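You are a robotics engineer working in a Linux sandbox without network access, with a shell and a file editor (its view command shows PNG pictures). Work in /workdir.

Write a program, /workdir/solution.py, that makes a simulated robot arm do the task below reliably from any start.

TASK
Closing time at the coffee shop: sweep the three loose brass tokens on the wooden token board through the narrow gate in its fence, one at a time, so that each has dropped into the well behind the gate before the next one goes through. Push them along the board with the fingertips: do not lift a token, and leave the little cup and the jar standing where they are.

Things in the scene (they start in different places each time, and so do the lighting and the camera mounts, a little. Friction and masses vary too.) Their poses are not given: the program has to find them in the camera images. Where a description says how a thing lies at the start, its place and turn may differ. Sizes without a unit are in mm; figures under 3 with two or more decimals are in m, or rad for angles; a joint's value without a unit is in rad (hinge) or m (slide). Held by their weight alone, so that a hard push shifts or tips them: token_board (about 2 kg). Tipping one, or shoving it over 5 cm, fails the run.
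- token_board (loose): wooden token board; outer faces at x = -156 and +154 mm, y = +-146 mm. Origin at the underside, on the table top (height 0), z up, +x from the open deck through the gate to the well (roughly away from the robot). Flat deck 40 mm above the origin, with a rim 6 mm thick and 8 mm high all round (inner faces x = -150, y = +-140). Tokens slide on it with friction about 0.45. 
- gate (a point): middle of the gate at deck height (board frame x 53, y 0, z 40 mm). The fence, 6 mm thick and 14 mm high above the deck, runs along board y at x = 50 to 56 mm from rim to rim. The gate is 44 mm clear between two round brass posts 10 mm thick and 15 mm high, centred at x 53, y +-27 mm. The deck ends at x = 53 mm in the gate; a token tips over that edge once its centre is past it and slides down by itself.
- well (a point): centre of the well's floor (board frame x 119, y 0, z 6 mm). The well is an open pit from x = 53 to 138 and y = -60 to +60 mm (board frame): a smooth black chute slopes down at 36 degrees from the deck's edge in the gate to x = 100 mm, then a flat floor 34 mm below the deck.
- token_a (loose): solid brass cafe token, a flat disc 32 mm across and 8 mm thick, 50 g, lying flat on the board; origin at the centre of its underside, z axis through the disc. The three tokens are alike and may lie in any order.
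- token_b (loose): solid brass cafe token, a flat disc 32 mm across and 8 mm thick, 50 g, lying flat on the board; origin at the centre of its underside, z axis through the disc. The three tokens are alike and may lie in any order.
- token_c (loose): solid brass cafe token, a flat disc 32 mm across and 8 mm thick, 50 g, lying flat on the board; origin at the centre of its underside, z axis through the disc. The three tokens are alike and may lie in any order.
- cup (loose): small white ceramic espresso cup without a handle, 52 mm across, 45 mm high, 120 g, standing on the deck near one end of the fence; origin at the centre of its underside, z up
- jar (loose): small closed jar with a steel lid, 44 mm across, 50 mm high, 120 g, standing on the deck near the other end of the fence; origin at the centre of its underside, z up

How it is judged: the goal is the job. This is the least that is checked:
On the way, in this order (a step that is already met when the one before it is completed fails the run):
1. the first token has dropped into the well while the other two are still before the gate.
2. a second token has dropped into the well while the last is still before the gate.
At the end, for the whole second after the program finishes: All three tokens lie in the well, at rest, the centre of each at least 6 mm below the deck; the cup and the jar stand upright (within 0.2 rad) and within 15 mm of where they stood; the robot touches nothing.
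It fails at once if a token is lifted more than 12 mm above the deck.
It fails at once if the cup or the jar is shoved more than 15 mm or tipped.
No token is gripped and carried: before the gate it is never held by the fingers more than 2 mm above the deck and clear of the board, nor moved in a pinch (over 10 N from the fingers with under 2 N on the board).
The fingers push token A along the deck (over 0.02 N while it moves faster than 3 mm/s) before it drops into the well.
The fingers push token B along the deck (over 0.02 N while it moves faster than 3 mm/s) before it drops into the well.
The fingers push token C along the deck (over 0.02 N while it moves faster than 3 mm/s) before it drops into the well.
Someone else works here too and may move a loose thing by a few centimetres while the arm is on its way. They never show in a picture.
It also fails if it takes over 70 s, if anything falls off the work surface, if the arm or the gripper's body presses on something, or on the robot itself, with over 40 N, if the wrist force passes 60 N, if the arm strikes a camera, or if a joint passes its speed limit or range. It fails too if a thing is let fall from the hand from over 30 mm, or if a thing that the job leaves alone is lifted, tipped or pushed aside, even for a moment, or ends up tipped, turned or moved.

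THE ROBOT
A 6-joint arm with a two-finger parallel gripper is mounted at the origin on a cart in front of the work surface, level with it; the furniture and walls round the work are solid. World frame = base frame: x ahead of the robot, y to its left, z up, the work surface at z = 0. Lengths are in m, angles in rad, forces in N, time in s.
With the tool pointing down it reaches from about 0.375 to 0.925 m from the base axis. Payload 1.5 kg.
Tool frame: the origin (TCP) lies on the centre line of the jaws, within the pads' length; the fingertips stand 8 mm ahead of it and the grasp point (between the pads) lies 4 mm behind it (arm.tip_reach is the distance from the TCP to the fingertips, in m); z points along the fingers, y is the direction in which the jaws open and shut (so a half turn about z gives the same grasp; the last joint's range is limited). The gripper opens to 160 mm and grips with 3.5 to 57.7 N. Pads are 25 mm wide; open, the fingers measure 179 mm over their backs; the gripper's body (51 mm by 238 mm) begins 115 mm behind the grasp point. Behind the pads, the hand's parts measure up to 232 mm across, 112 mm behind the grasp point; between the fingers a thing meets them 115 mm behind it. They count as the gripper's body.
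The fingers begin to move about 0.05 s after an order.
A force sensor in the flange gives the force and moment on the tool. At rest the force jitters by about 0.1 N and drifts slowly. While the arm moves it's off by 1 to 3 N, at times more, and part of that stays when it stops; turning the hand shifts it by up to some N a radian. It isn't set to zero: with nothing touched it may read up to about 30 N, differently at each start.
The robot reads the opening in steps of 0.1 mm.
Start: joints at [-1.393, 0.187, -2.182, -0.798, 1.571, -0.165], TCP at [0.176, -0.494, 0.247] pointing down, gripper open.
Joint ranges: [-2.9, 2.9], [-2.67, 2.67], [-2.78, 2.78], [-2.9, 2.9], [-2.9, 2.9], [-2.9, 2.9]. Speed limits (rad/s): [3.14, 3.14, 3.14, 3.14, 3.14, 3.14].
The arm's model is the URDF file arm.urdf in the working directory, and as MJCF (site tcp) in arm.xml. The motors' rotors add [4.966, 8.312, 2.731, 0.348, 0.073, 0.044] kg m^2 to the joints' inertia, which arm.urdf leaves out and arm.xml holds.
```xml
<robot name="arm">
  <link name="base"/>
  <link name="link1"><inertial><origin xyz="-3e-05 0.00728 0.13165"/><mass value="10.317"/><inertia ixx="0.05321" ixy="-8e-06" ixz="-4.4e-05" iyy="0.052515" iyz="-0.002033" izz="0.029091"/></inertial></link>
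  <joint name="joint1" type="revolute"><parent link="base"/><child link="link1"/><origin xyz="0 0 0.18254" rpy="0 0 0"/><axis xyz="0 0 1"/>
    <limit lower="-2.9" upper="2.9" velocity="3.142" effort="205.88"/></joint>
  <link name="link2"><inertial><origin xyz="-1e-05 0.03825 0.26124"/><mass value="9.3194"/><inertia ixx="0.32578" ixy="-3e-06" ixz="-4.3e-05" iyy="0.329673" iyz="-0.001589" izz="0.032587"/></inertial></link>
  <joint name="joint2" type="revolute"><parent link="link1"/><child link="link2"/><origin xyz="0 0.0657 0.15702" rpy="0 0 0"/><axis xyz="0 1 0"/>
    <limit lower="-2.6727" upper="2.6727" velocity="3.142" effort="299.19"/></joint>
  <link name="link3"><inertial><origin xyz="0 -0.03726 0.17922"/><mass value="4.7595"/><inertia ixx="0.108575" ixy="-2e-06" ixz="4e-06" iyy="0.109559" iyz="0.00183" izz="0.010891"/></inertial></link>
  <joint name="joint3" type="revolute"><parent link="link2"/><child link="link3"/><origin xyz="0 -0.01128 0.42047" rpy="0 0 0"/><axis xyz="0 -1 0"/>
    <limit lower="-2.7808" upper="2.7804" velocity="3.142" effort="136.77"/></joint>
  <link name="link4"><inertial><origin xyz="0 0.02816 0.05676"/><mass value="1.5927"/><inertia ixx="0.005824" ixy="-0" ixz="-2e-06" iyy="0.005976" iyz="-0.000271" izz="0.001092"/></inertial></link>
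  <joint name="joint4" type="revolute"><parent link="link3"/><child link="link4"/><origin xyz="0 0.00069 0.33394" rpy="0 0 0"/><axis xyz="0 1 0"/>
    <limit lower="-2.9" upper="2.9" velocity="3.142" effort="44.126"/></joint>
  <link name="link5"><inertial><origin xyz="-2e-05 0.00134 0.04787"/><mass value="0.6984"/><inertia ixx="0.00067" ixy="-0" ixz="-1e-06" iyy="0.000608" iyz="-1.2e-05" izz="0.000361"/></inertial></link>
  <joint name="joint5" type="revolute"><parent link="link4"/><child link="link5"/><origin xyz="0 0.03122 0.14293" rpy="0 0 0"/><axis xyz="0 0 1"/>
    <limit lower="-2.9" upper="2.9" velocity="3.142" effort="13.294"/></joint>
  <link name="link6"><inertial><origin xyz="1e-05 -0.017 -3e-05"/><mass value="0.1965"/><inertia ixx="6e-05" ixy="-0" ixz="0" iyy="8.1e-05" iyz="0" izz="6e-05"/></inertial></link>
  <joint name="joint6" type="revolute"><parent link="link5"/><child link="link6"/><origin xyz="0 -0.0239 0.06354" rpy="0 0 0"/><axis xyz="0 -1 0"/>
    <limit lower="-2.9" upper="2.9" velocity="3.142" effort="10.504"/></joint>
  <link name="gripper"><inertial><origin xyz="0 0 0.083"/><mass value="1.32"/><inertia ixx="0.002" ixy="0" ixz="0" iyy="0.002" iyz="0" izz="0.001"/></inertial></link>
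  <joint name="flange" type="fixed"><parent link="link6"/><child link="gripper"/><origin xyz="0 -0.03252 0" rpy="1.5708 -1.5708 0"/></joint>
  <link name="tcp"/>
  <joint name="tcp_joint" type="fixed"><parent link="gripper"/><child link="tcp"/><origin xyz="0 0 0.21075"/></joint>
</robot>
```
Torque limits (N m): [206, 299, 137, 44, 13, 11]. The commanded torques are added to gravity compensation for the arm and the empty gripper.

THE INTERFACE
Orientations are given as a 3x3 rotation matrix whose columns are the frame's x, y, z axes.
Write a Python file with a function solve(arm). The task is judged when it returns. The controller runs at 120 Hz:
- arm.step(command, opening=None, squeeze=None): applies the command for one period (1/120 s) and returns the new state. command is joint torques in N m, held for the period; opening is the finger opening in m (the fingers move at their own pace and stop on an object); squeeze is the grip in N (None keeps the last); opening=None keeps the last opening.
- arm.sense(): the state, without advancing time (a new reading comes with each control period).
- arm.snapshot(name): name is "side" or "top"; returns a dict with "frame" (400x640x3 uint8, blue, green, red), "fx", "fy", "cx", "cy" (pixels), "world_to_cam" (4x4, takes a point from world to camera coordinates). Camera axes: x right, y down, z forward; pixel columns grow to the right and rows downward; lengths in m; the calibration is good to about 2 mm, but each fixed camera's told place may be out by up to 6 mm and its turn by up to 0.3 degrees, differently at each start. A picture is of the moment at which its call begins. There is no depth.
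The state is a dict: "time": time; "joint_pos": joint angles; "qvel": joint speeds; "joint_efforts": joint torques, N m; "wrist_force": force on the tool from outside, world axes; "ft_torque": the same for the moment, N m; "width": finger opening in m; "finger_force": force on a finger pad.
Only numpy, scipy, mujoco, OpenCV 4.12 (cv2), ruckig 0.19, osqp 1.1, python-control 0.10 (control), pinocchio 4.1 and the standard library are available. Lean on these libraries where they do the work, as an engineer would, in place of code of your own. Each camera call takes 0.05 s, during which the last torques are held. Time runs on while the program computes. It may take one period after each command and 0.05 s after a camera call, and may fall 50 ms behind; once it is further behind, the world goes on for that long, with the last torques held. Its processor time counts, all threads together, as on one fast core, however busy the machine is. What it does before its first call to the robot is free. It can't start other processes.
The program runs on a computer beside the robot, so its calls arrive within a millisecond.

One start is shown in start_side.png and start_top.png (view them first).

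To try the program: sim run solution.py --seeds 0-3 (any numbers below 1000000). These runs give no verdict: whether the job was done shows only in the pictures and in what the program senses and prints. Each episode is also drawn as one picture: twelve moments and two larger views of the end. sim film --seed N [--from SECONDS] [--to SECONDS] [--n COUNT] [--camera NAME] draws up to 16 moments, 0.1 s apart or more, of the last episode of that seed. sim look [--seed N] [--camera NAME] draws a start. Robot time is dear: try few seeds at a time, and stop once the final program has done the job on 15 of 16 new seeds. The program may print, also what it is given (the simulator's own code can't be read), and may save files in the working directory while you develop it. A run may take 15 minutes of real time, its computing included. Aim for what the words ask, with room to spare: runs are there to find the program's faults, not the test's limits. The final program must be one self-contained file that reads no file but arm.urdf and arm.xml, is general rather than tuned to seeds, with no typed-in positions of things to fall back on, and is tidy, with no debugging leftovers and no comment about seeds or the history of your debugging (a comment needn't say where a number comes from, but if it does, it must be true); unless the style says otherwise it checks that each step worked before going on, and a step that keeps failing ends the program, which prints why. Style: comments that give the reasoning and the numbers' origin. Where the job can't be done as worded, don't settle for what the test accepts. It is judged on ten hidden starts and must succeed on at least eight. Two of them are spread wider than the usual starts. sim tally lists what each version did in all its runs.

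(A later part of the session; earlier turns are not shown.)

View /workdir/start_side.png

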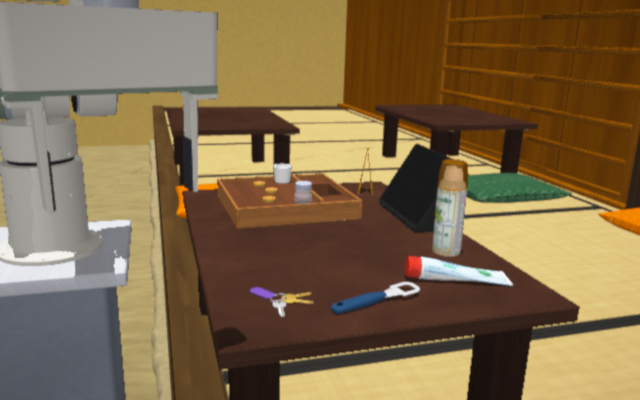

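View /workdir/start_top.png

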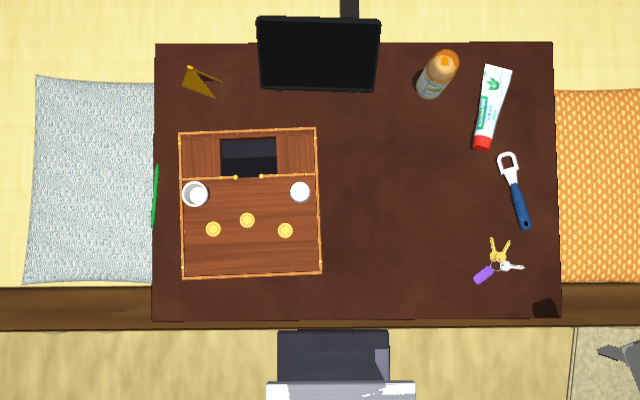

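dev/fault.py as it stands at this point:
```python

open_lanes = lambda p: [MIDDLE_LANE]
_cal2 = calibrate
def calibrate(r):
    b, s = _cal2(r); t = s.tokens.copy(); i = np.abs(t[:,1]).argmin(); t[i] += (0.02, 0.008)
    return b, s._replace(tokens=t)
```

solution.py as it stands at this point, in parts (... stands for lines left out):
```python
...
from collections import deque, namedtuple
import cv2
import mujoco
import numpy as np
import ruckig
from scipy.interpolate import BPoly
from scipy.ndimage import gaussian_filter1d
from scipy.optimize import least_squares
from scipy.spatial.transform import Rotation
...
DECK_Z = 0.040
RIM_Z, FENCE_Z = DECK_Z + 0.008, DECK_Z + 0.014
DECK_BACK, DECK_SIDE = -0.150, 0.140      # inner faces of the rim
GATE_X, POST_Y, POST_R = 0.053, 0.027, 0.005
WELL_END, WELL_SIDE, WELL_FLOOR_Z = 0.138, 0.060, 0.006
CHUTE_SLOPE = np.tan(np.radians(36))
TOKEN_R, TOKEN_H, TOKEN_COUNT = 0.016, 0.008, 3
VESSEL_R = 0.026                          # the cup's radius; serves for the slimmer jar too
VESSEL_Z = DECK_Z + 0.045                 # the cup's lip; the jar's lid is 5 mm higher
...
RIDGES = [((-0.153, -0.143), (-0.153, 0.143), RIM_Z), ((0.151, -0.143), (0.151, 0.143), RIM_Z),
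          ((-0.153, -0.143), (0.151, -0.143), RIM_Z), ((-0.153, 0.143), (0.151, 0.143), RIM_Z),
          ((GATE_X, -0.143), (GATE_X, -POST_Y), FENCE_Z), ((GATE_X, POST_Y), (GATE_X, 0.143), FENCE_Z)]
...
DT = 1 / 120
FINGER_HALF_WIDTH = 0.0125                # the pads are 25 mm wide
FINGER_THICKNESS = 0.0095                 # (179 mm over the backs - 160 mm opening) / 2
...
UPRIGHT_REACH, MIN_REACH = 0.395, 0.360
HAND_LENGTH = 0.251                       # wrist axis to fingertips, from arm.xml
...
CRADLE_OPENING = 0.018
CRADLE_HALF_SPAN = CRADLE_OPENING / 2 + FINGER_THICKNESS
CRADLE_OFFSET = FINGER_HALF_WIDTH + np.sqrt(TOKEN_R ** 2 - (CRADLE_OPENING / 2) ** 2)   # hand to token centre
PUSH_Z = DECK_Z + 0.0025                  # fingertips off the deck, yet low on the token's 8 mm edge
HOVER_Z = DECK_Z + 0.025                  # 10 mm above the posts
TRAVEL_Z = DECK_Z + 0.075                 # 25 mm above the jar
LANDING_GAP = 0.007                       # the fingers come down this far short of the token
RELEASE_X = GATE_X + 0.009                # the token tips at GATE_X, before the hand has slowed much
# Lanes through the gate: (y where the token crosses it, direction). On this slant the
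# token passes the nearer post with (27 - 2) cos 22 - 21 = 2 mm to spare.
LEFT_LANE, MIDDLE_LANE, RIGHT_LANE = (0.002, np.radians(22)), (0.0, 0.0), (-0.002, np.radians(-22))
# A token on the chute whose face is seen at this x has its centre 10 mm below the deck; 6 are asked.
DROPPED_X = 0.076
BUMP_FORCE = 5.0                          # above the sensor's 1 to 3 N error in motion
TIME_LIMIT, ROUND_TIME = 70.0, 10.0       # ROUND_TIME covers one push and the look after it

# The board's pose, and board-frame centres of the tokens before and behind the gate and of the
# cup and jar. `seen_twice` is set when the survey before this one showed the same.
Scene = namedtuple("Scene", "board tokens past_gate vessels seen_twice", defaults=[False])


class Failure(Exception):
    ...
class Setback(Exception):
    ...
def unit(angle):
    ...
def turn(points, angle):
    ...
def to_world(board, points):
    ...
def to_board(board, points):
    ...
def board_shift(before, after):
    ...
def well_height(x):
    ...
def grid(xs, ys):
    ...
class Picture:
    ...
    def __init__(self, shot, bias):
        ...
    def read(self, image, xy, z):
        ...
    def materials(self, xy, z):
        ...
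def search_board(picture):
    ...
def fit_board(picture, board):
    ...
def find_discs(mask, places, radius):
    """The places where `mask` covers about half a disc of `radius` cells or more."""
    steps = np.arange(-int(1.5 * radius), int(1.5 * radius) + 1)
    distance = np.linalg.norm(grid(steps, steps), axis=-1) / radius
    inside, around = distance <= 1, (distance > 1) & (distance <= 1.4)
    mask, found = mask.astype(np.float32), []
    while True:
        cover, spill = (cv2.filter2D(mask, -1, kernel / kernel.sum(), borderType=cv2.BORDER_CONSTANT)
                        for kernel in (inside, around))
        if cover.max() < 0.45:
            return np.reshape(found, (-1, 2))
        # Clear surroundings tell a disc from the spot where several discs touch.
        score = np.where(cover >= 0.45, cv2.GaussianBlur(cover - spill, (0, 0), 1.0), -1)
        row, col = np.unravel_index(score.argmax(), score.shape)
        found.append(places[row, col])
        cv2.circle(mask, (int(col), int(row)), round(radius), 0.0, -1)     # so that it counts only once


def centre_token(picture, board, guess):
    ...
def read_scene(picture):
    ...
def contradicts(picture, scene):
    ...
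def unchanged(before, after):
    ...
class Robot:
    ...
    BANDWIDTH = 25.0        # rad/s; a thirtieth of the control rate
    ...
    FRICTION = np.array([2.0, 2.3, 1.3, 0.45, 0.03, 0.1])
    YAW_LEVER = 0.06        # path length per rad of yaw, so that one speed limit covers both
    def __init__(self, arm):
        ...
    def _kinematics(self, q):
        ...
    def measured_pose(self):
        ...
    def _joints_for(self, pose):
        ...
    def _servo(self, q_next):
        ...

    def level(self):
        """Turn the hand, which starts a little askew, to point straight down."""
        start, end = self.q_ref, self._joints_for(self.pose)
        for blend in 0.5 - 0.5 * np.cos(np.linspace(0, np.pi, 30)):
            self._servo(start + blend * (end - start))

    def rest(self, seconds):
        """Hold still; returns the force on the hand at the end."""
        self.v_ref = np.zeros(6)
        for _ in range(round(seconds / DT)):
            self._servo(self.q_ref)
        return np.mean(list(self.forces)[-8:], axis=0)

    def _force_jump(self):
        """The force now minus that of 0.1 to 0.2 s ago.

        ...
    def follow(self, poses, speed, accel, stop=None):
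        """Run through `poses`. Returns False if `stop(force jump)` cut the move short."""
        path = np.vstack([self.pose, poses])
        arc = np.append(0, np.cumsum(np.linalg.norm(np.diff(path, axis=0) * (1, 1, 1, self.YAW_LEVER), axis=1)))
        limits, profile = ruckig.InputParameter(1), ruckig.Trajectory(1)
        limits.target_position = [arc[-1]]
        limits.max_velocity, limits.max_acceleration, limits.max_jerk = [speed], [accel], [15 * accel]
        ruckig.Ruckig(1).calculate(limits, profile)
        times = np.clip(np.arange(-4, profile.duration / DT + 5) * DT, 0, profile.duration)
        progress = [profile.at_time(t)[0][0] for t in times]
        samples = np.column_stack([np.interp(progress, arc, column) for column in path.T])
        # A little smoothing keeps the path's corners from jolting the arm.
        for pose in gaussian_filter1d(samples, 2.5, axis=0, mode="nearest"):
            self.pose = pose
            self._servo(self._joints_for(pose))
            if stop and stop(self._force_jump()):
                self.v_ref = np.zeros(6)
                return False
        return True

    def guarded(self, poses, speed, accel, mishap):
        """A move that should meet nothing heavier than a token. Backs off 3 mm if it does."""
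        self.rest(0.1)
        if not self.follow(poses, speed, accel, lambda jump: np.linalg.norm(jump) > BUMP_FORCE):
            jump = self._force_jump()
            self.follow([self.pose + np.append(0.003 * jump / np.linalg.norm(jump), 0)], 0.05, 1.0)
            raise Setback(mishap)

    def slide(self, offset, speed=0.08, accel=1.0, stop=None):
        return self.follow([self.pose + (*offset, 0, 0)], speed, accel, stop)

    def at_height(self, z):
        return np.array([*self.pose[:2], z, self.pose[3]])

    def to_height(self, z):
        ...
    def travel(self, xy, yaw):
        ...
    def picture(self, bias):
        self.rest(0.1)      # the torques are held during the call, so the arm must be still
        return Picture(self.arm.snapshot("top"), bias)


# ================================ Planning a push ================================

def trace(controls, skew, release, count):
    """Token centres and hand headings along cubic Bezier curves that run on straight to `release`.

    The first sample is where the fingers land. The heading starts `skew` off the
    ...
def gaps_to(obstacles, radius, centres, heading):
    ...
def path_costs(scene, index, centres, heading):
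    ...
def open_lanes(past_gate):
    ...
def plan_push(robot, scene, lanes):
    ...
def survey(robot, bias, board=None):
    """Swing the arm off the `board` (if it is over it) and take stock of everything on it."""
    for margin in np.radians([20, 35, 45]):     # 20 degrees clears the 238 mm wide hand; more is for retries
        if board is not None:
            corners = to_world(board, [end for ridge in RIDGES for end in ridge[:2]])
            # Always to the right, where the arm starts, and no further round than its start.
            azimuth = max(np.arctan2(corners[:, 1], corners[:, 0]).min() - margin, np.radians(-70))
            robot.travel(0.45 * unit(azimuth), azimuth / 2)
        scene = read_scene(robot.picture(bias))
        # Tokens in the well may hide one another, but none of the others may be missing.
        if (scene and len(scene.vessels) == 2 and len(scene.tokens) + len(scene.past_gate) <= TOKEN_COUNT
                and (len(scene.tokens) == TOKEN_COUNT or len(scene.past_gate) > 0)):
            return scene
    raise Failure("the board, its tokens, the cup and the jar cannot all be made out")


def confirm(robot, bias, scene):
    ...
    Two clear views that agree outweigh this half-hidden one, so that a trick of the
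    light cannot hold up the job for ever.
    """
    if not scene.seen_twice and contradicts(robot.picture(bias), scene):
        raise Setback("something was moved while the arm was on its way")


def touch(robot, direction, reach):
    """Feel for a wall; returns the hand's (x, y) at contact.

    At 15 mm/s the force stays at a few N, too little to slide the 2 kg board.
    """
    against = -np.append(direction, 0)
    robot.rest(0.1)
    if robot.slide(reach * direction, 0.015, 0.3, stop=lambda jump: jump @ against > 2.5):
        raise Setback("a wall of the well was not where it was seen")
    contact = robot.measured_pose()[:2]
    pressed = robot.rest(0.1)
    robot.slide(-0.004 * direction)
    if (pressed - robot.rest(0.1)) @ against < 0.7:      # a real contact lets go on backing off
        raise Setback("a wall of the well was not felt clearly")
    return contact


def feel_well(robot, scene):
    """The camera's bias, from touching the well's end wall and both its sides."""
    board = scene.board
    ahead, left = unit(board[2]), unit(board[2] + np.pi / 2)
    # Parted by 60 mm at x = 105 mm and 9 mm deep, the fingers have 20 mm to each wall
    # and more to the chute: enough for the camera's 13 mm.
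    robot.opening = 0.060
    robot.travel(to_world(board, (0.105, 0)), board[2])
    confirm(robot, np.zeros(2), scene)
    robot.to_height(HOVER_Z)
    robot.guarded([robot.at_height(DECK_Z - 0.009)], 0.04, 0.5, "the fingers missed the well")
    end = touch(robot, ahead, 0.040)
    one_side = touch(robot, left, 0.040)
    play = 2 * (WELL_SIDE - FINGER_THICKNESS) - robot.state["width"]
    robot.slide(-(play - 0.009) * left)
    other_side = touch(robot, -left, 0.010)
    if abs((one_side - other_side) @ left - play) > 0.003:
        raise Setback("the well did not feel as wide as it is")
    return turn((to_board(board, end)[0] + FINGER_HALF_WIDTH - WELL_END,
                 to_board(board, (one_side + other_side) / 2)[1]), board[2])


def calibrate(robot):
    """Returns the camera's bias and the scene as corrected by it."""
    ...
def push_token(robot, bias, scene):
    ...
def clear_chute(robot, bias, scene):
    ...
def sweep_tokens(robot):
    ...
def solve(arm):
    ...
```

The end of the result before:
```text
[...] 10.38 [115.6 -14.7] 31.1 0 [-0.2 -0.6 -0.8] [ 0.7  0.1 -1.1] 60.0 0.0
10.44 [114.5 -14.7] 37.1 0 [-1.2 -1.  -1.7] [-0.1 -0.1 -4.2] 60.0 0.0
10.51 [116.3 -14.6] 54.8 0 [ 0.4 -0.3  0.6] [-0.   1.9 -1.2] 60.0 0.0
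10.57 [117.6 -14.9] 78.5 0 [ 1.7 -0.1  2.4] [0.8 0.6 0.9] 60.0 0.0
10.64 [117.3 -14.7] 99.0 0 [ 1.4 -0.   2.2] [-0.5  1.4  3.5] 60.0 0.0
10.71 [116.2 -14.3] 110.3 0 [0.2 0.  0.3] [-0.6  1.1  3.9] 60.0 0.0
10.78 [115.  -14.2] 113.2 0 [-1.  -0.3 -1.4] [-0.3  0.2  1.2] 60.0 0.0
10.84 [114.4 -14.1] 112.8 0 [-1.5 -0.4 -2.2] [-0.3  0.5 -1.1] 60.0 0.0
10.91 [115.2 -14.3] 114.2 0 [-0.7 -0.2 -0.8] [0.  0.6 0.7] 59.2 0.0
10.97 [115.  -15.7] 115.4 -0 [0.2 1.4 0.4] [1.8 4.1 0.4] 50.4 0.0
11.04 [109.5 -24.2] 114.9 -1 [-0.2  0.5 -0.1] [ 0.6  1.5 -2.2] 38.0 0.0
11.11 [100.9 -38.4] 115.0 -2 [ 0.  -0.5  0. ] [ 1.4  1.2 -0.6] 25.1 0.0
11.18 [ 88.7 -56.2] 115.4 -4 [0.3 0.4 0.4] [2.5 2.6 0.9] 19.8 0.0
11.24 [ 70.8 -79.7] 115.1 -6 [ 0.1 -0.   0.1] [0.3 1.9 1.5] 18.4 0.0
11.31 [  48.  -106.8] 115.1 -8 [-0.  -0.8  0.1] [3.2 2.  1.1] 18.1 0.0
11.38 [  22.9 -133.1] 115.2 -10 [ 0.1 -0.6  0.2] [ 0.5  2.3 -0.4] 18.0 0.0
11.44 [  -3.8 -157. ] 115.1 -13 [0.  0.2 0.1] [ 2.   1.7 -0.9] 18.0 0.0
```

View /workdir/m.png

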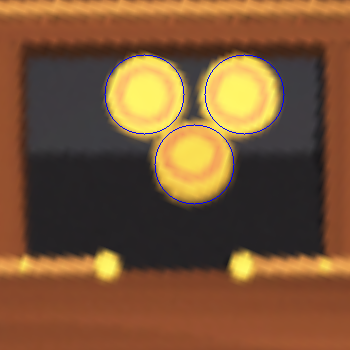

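```bash
cd /workdir; cat > dev/osc.py <<'E'
import sys,pickle,glob; sys.path.insert(0,'.')
from solution import *
np.set_printoptions(precision=2,suppress=True,linewidth=200)
fs=sorted(glob.glob('dev/rec/*.pkl'))
for f in fs[2:]:
    shots,L=pickle.load(open(f,'rb')); e=(L[:,12:18]-L[:,1:7])*1e3
    S=(L[:,0]>4)&(L[:,0]<10)
    print(f[8:],'max',abs(e).max(0),'rms',e[S].std(0),'ff free',abs(L[L[:,0]<4,11]).max().round(3), np.sort(L[L[:,0]>15,11])[-3:])
shots,L=pickle.load(open(fs[-1],'rb')); e=(L[:,12:18]-L[:,1:7])*1e3
im=np.full((900,1800,3),255,np.uint8)
for j in range(6):
    S=(L[:,0]>7)&(L[:,0]<13); cv2.line(im,(0,75+150*j),(1800,75+150*j),(200,200,200))
    cv2.polylines(im,[np.c_[(L[S,0]-7)*300,75+150*j-e[S,j]*8].astype(np.int32)],False,(0,0,0))
cv2.imwrite('m.png',im)
# robustness of the scene reading to turning and shifting the final pictures
rng=np.random.default_rng(0)
for f in fs[2:]:
    sh=dict(pickle.load(open(f,'rb'))[0][-1][1]); fr=sh['frame']; out=[]
    for k in range(12):
        M=cv2.getRotationMatrix2D((300,200),rng.uniform(-12,12),1); M[:,2]+=rng.uniform(-3,3,2); sh['frame']=cv2.warpAffine(fr,M,(640,400))
        s=read_scene(Picture(sh,np.zeros(2))); out.append('none' if s is None else '%d%d%d'%(len(s.tokens),len(s.past_gate),len(s.vessels)))
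    print(f[8:],*out)
E
python3 dev/osc.py
```

View /workdir/m.png

View /workdir/pics/film_36_1008.png

```text
1799222016_586.pkl max [2.28 3.88 2.   3.7  5.16 5.9 ] rms [0.46 0.36 0.37 0.54 1.64 1.22] ff free 0.0 [0.31 0.41 0.48]
1799222017_7120.pkl max [2.13 3.74 2.09 3.91 4.21 5.04] rms [0.5  0.18 0.31 0.44 1.21 1.24] ff free 0.0 [0.23 0.4  0.41]
1799222019_2884.pkl max [1.95 4.63 2.01 2.46 3.78 5.78] rms [0.4  0.26 0.33 0.6  1.22 1.03] ff free 0.0 [0.29 0.33 0.37]
1799222021_17662.pkl max [1.95 4.04 1.99 3.34 5.51 5.96] rms [0.41 0.24 0.3  0.54 0.86 1.42] ff free 0.0 [0.16 0.28 0.35]
1799222092_3932.pkl max [2.   4.93 1.99 3.14 6.91 5.84] rms [0.45 0.26 0.33 0.56 1.66 1.25] ff free 0.0 [0.18 0.26 0.29]
1799222092_425.pkl max [2.24 3.71 2.12 3.95 8.65 5.39] rms [0.5  0.24 0.37 0.66 2.01 0.9 ] ff free 0.0 [0.14 0.15 0.18]
1799222095_7476.pkl max [1.96 3.59 1.96 2.52 5.64 4.99] rms [0.49 0.39 0.4  0.55 1.51 1.44] ff free 0.0 [0.24 0.25 0.45]
1799222096_7529.pkl max [1.99 4.97 4.16 2.85 5.41 5.62] rms [0.42 0.25 0.34 0.59 1.34 1.02] ff free 0.0 [0.22 0.28 0.29]
1799222116_5165.pkl max [2.   4.21 1.97 2.45 8.02 5.9 ] rms [0.43 0.27 0.32 0.53 1.88 1.24] ff free 0.0 [0.25 0.25 0.51]
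1799222118_11354.pkl max [ 1.98  4.98 10.5   3.44  5.34  6.06] rms [0.36 0.24 0.31 0.45 1.12 0.98] ff free 0.0 [0.18 0.19 0.31]
1799222157_7571.pkl max [ 1.99  5.09 10.31  3.32  4.8   5.65] rms [0.43 0.48 0.39 0.61 1.1  1.4 ] ff free 0.0 [0.5  0.54 0.54]
1799222158_2301.pkl max [ 2.02  3.7   2.28  4.12 11.52  4.93] rms [0.46 0.19 0.32 0.47 2.97 1.11] ff free 0.0 [0.44 0.55 0.83]
1799222466_22758.pkl max [1.96 3.88 2.04 3.03 4.71 5.06] rms [0.43 0.21 0.33 0.47 1.21 1.06] ff free 0.0 [0.29 0.32 0.43]
1799222467_8330.pkl max [1.98 4.97 2.95 3.3  3.9  5.89] rms [0.36 0.25 0.3  0.5  0.86 1.03] ff free 0.0 [0.27 0.32 0.38]
1799222468_283.pkl max [2.07 3.74 2.32 4.14 6.81 5.73] rms [0.44 0.24 0.32 0.5  1.47 1.4 ] ff free 0.0 [0.23 0.26 0.4 ]
1799222501_12519.pkl max [2.02 3.41 2.2  2.98 4.34 5.99] rms [0.36 0.23 0.3  0.46 0.9  0.97] ff free 0.0 [0.15 0.29 0.32]
1799222744_12304.pkl max [3.15 3.99 1.98 2.47 8.05 5.03] rms [0.46 0.18 0.33 0.45 1.96 1.3 ] ff free 0.0 [0.27 0.32 0.34]
1799222016_586.pkl 032 032 032 032 032 032 032 032 032 032 032 032
1799222017_7120.pkl 032 032 032 032 032 032 032 032 032 032 032 032
1799222019_2884.pkl 032 032 032 032 032 032 042 032 032 032 032 032
1799222021_17662.pkl 032 032 032 032 032 032 032 032 032 032 032 032
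1799222092_3932.pkl 032 032 032 032 032 032 032 032 032 032 032 032
1799222092_425.pkl 032 032 032 032 032 042 032 042 032 042 032 032
1799222095_7476.pkl 032 032 032 032 032 032 032 032 032 032 032 032
1799222096_7529.pkl 032 032 032 042 032 032 032 032 032 032 032 042
1799222116_5165.pkl 042 032 032 032 032 042 042 032 042 032 032 042
1799222118_11354.pkl 032 032 032 032 032 032 032 032 032 032 032 032
1799222157_7571.pkl 032 032 032 032 032 032 032 032 032 032 032 032
1799222158_2301.pkl 032 032 032 032 032 032 032 032 032 032 032 032
1799222466_22758.pkl 032 032 032 032 032 032 032 032 032 032 032 032
1799222467_8330.pkl 032 032 032 032 032 032 032 032 032 032 032 032
1799222468_283.pkl 032 032 032 032 032 032 032 032 032 032 032 032
1799222501_12519.pkl 032 032 032 032 032 032 032 032 032 032 032 032
1799222744_12304.pkl 032 032 042 032 032 042 032 042 042 042 032 032
```

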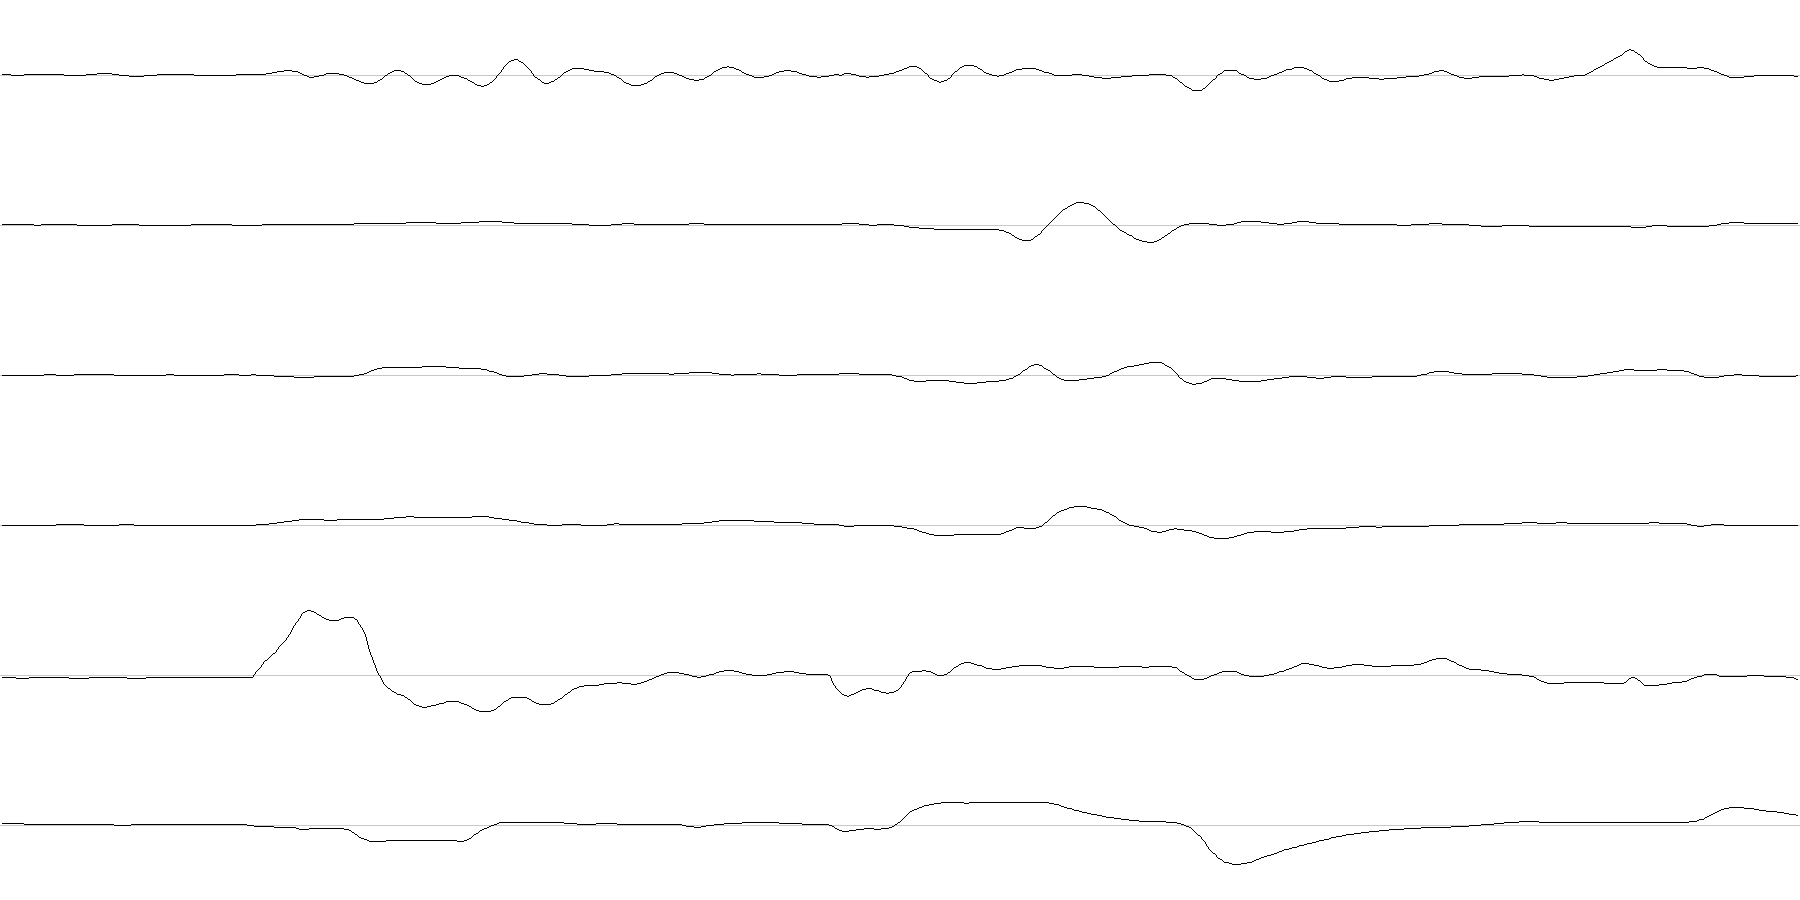

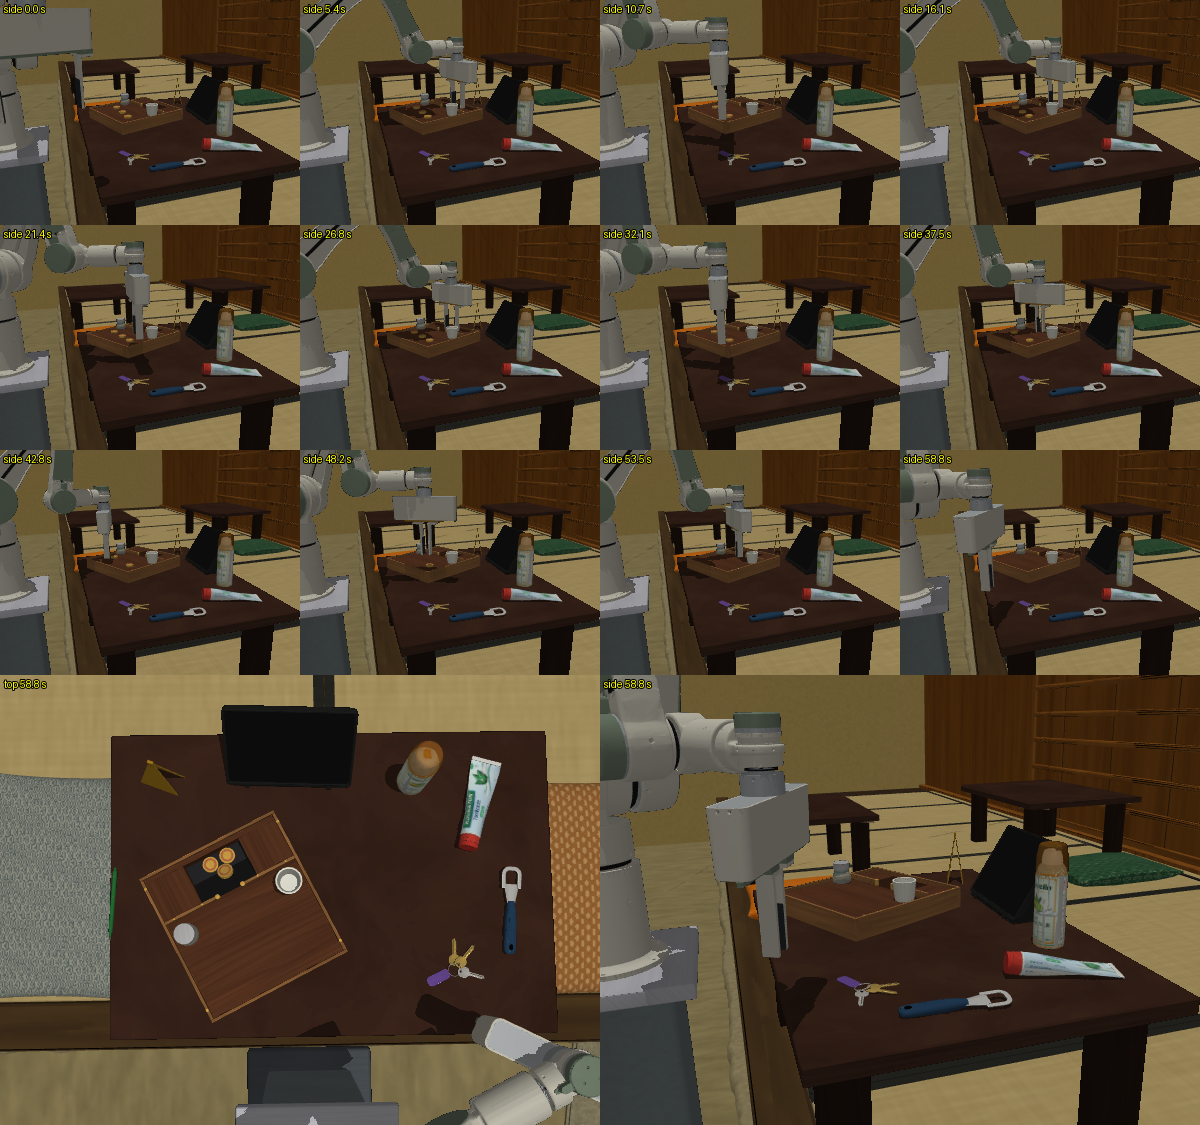

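```bash
cd /workdir; python3 - <<'E'
s=open('solution.py').read()
# detector: judge roundness by the rim of the disc, which is broken where discs merely touch
s=s.replace("inside, around = distance <= 1, (distance > 1) & (distance <= 1.4)","inside, around = distance <= 1, (distance > 1.1) & (distance <= 1.5)")
s=s.replace("cv2.GaussianBlur(cover - spill, (0, 0), 1.0)","cv2.GaussianBlur(cover - 1.5 * spill, (0, 0), 1.0)").replace("1.0), -1)\n        row","1.0), -np.inf)\n        row")
s=s.replace('''        # Tokens in the well may hide one another, but none of the others may be missing.
        if (scene and len(scene.vessels) == 2 and len(scene.tokens) + len(scene.past_gate) <= TOKEN_COUNT
                and (len(scene.tokens) == TOKEN_COUNT or len(scene.past_gate) > 0)):
            return scene
''','''        # Tokens heaped in the well may be miscounted, but if any is off the deck some must be there.
        if scene and len(scene.vessels) == 2 and len(scene.tokens) <= TOKEN_COUNT:
            if (len(scene.tokens) < TOKEN_COUNT) == (len(scene.past_gate) > 0):
                return scene
''')
# force sensing
s=s.replace('''BUMP_FORCE = 5.0                          # above the sensor's 1 to 3 N error in motion
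''','''BUMP_FORCE = 5.0                          # at the wrist; above the sensor's 1 to 3 N error in motion
# The finger pads' reading is zero in free air and was seen to stay under 0.9 N while moving tokens.
PAD_TOUCH, PAD_BUMP = 0.4, 2.0
''')
s=s.replace('''"""Run through `poses`. Returns False if `stop(force jump)` cut the move short."""''','''"""Run through `poses`. Returns False if `stop()` cut the move short."""''')
s=s.replace("if stop and stop(self._force_jump()):","if stop and stop():")
s=s.replace('''        self.rest(0.1)
        if not self.follow(poses, speed, accel, lambda jump: np.linalg.norm(jump) > BUMP_FORCE):
            jump = self._force_jump()
            self.follow([self.pose + np.append(0.003 * jump / np.linalg.norm(jump), 0)], 0.05, 1.0)
            raise Setback(mishap)
''','''        self.rest(0.1)
        trail = []

        def bumped():
            trail.append(self.pose)
            return self.state["finger_force"] > PAD_BUMP or np.linalg.norm(self._force_jump()) > BUMP_FORCE

        if not self.follow(poses, speed, accel, bumped):
            self.follow(trail[:-16:-1], speed, accel)       # the last eighth of a second, backwards
            raise Setback(mishap)
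''').replace("Backs off 3 mm if it does.","Backs off if it does.")
s=s.replace('''    def rest(self, seconds):
        """Hold still; returns the force on the hand at the end."""
''','''    def rest(self, seconds):
''').replace('''            self._servo(self.q_ref)
        return np.mean(list(self.forces)[-8:], axis=0)
''','''            self._servo(self.q_ref)

    def force(self):
        """The wrist force, averaged over 50 ms. Its zero is unknown, so only changes mean anything."""
        return np.mean(list(self.forces)[-6:], axis=0)
''')
s=s.replace("def slide(self, offset, speed=0.08, accel=1.0, stop=None)","def slide(self, offset, speed=0.06, accel=0.5, stop=None)")
a=s.index("def touch(robot"); b=s.index("def feel_well")
s=s[:a]+'''def touch(robot, direction, reach):
    """Feel for a wall; returns the hand's (x, y) at contact.

    The pads feel the wall at a fraction of the force that would slide the 2 kg board. The
    wrist backs them up; it is compared with its reading at rest, as the hand gives way
    sideways and the force then builds up only slowly.
    """
    robot.rest(0.15)
    zero = robot.force()

    def felt():
        return robot.state["finger_force"] > PAD_TOUCH or (zero - robot.force())[:2] @ direction > 3.5

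    if robot.slide(reach * direction, 0.015, 0.3, stop=felt):
        raise Setback("a wall of the well was not where it was seen")
    contact = robot.measured_pose()[:2]
    robot.slide(-0.004 * direction)
    return contact


'''+s[b:]
s=s.replace('''    one_side = touch(robot, left, 0.040)
''','''    one_side = touch(robot, left, 0.036)
''').replace("end = touch(robot, ahead, 0.040)","end = touch(robot, ahead, 0.036)")
s=s.replace('''    other_side = touch(robot, -left, 0.010)
    if abs((one_side - other_side) @ left - play) > 0.003:
        raise Setback("the well did not feel as wide as it is")
    return turn((to_board(board, end)[0] + FINGER_HALF_WIDTH - WELL_END,
                 to_board(board, (one_side + other_side) / 2)[1]), board[2])
''','''    other_side = touch(robot, -left, 0.010)
    # A false touch shows as the wrong width, or as an end wall that is elsewhere the second time.
    robot.slide(0.010 * left)
    end_again = touch(robot, ahead, 0.008)
    if abs((one_side - other_side) @ left - play) > 0.003 or abs((end_again - end) @ ahead) > 0.002:
        raise Setback("the touches do not fit the shape of the well")
    return turn((to_board(board, end_again)[0] + FINGER_HALF_WIDTH - WELL_END,
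                 to_board(board, (one_side + other_side) / 2)[1]), board[2])
''')
open('solution.py','w').write(s)
E
python3 dev/osc.py | tail -17; python3 dev/marg.py | grep -E 'BAD|True'; cat >> dev/wrap.py <<'E'
def touch(r, d, reach):
    c = _touch(r, d, reach); L = np.array(_W[0].log[-70:]); print('touch', mm(c, 1), 'ffmax %.1f' % L[:,11].max()); return c
E
cat solution.py dev/wrap.py > dev/t.py; sim run dev/t.py --seeds 1008,1005 | grep -v drawn;  cat dev/t.py dev/fault.py | sed 's/^_cal2 = calibrate/_cf = confirm; _n = [0]\ndef confirm(r, b, s):\n    _n[0] += 1\n    if _n[0] != 2: _cf(r, b, s)\n_cal2 = calibrate/' > dev/tf.py; sim run dev/tf.py --seeds 3
```

```text
1799222016_586.pkl 032 032 032 032 032 032 032 032 032 032 032 032
1799222017_7120.pkl 032 032 032 032 032 032 032 032 032 032 032 032
1799222019_2884.pkl 032 032 032 032 032 032 032 032 032 032 032 032
1799222021_17662.pkl 032 032 032 032 032 032 032 032 032 032 032 032
1799222092_3932.pkl 032 032 032 032 032 032 032 032 032 032 032 032
1799222092_425.pkl 032 032 032 032 032 032 032 032 032 032 032 032
1799222095_7476.pkl 032 032 032 032 032 032 032 032 032 032 032 032
1799222096_7529.pkl 032 032 032 032 032 032 032 032 032 032 032 032
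1799222116_5165.pkl 032 032 032 032 032 032 032 032 032 032 032 032
1799222118_11354.pkl 032 032 032 032 032 032 032 032 032 032 032 032
1799222157_7571.pkl 032 032 032 032 032 032 032 032 032 032 032 032
1799222158_2301.pkl 032 032 032 032 032 032 032 032 032 032 032 032
1799222466_22758.pkl 032 032 032 032 032 032 032 032 032 032 032 032
1799222467_8330.pkl 032 032 032 032 032 032 032 032 032 032 032 032
1799222468_283.pkl 032 032 032 032 032 032 032 032 032 032 032 032
1799222501_12519.pkl 032 032 032 032 032 032 032 032 032 032 032 032
1799222744_12304.pkl 032 032 032 032 032 032 032 032 032 032 032 032
seed 1008: ran (38.74 s, 0.56 s of it while the program computed)
  peaks (forces smoothed over 0.04 s; joint_speed as a share of its limit): {'wrist_N': 4.06, 'joint_speed': 0.59}
  printed:
    0.5 scene ([531.0, 115.0, 340.0], [[-86.0, -76.0], [-69.0, -5.0], [-51.0, 77.0]], [], [[14.0, -106.0], [14.0, 110.0]])
    touch [643.3, 154.7] ffmax 1.8
    touch [631.8, 175.0] ffmax 0.7
    touch [645.5, 136.5] ffmax 0.9
    touch [644.3, 151.5] ffmax 1.8
    13.2 scene ([531.0, 115.0, 340.0], [[-69.0, -5.0], [-86.0, -76.0], [-51.0, 77.0]], [], [[14.0, -106.0], [14.0, 110.0]])
    bias [-6.5, 0.6]
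    20.9 scene ([524.0, 115.0, 340.0], [[-86.0, -76.0], [-51.0, 77.0]], [[116.0, 6.0]], [[14.0, -106.0], [14.0, 110.0]])
    28.9 scene ([524.0, 115.0, 340.0], [[-86.0, -76.0]], [[120.0, 10.0], [122.0, -24.0]], [[14.0, -106.0], [14.0, 110.0]])
    37.2 scene ([524.0, 115.0, 340.0], [], [[122.0, 14.0], [122.0, -26.0], [94.0, -8.0]], [[14.0, -106.0], [14.0, 110.0]])
    The deck is clear. 3 tokens are seen in the well, the highest about 26 mm below the deck. The cup and jar are within 0 mm of where they stood, the board within 0 mm.
    dev/rec/1799222886_12304.pkl
    q3min -2.69 |q6| 1.34 ff 0.34
seed 1005: ran (38.39 s, 0.54 s of it while the program computed)
  peaks (forces smoothed over 0.04 s; joint_speed as a share of its limit): {'wrist_N': 4.41, 'joint_speed': 0.56}
  printed:
    0.5 scene ([523.0, 155.0, 98.0], [[-57.0, 81.0], [-52.0, -77.0], [-45.0, 4.0]], [], [[14.0, 110.0], [16.0, -106.0]])
    touch [653.6, 167.5] ffmax 2.5
    touch [646.9, 194.3] ffmax 0.6
    touch [650.8, 153.7] ffmax 0.7
    touch [653.5, 168.4] ffmax 2.4
    14.2 scene ([523.0, 155.0, 98.0], [[-52.0, -77.0], [-57.0, 81.0], [-45.0, 4.0]], [], [[14.0, 110.0], [16.0, -106.0]])
    bias [4.8, 7.4]
    21.6 scene ([528.0, 162.0, 98.0], [[-57.0, 81.0], [-52.0, -77.0]], [[116.0, -6.0]], [[14.0, 110.0], [16.0, -106.0]])
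    29.0 scene ([528.0, 162.0, 98.0], [[-57.0, 81.0]], [[122.0, -10.0], [102.0, 16.0]], [[14.0, 110.0], [16.0, -106.0]])
    36.9 scene ([528.0, 162.0, 98.0], [], [[120.0, 24.0], [90.0, -12.0], [122.0, -10.0]], [[14.0, 110.0], [16.0, -106.0]])
    The deck is clear. 3 tokens are seen in the well, the highest about 23 mm below the deck. The cup and jar are within 0 mm of where they stood, the board within 0 mm.
    dev/rec/1799222886_23077.pkl
    q3min -2.59 |q6| 1.02 ff 0.45
2 run
seed 3: ran (50.56 s, 0.72 s of it while the program computed)
  peaks (forces smoothed over 0.04 s; joint_speed as a share of its limit): {'wrist_N': 6.2, 'joint_speed': 0.52}
  printed:
    0.5 scene ([583.0, -28.0, 59.0], [[-78.0, -67.0], [-63.0, 5.0], [-91.0, 65.0]], [], [[14.0, -112.0], [18.0, 108.0]])
    touch [708.5, -20.5] ffmax 2.3
    touch [703.0, 4.5] ffmax 0.7
    touch [705.4, -36.2] ffmax 0.8
    touch [708.5, -21.5] ffmax 2.0
    13.6 scene ([583.0, -28.0, 59.0], [[-78.0, -67.0], [-63.0, 5.0], [-91.0, 65.0]], [], [[14.0, -112.0], [18.0, 108.0]])
    bias [-0.3, 4.9]
    Trying again: the fingers came down on something.
    18.4 scene ([583.0, -23.0, 59.0], [[-78.0, -67.0], [-61.0, 5.0], [-91.0, 65.0]], [], [[14.0, -112.0], [18.0, 108.0]])
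    25.8 scene ([583.0, -23.0, 59.0], [[-78.0, -67.0], [-91.0, 65.0]], [[116.0, 0.0]], [[14.0, -112.0], [18.0, 108.0]])
    33.6 scene ([583.0, -23.0, 59.0], [[-91.0, 65.0]], [[122.0, 0.0], [90.0, 0.0]], [[14.0, -112.0], [18.0, 108.0]])
    41.9 scene ([583.0, -23.0, 59.0], [], [[124.0, 0.0], [64.0, 0.0], [92.0, 0.0]], [[14.0, -112.0], [18.0, 108.0]])
    49.1 scene ([583.0, -23.0, 59.0], [], [[118.0, -36.0], [90.0, -4.0], [122.0, 0.0]], [[14.0, -112.0], [18.0, 108.0]])
    The deck is clear. 3 tokens are seen in the well, the highest about 23 mm below the deck. The cup and jar are within 0 mm of where they stood, the board within 0 mm.
    dev/rec/1799222926_7120.pkl
    q3min -2.60 |q6| 1.24 ff 0.69
seed 3 drawn, picture: /workdir/pics/film_40_3.png
1 run
```

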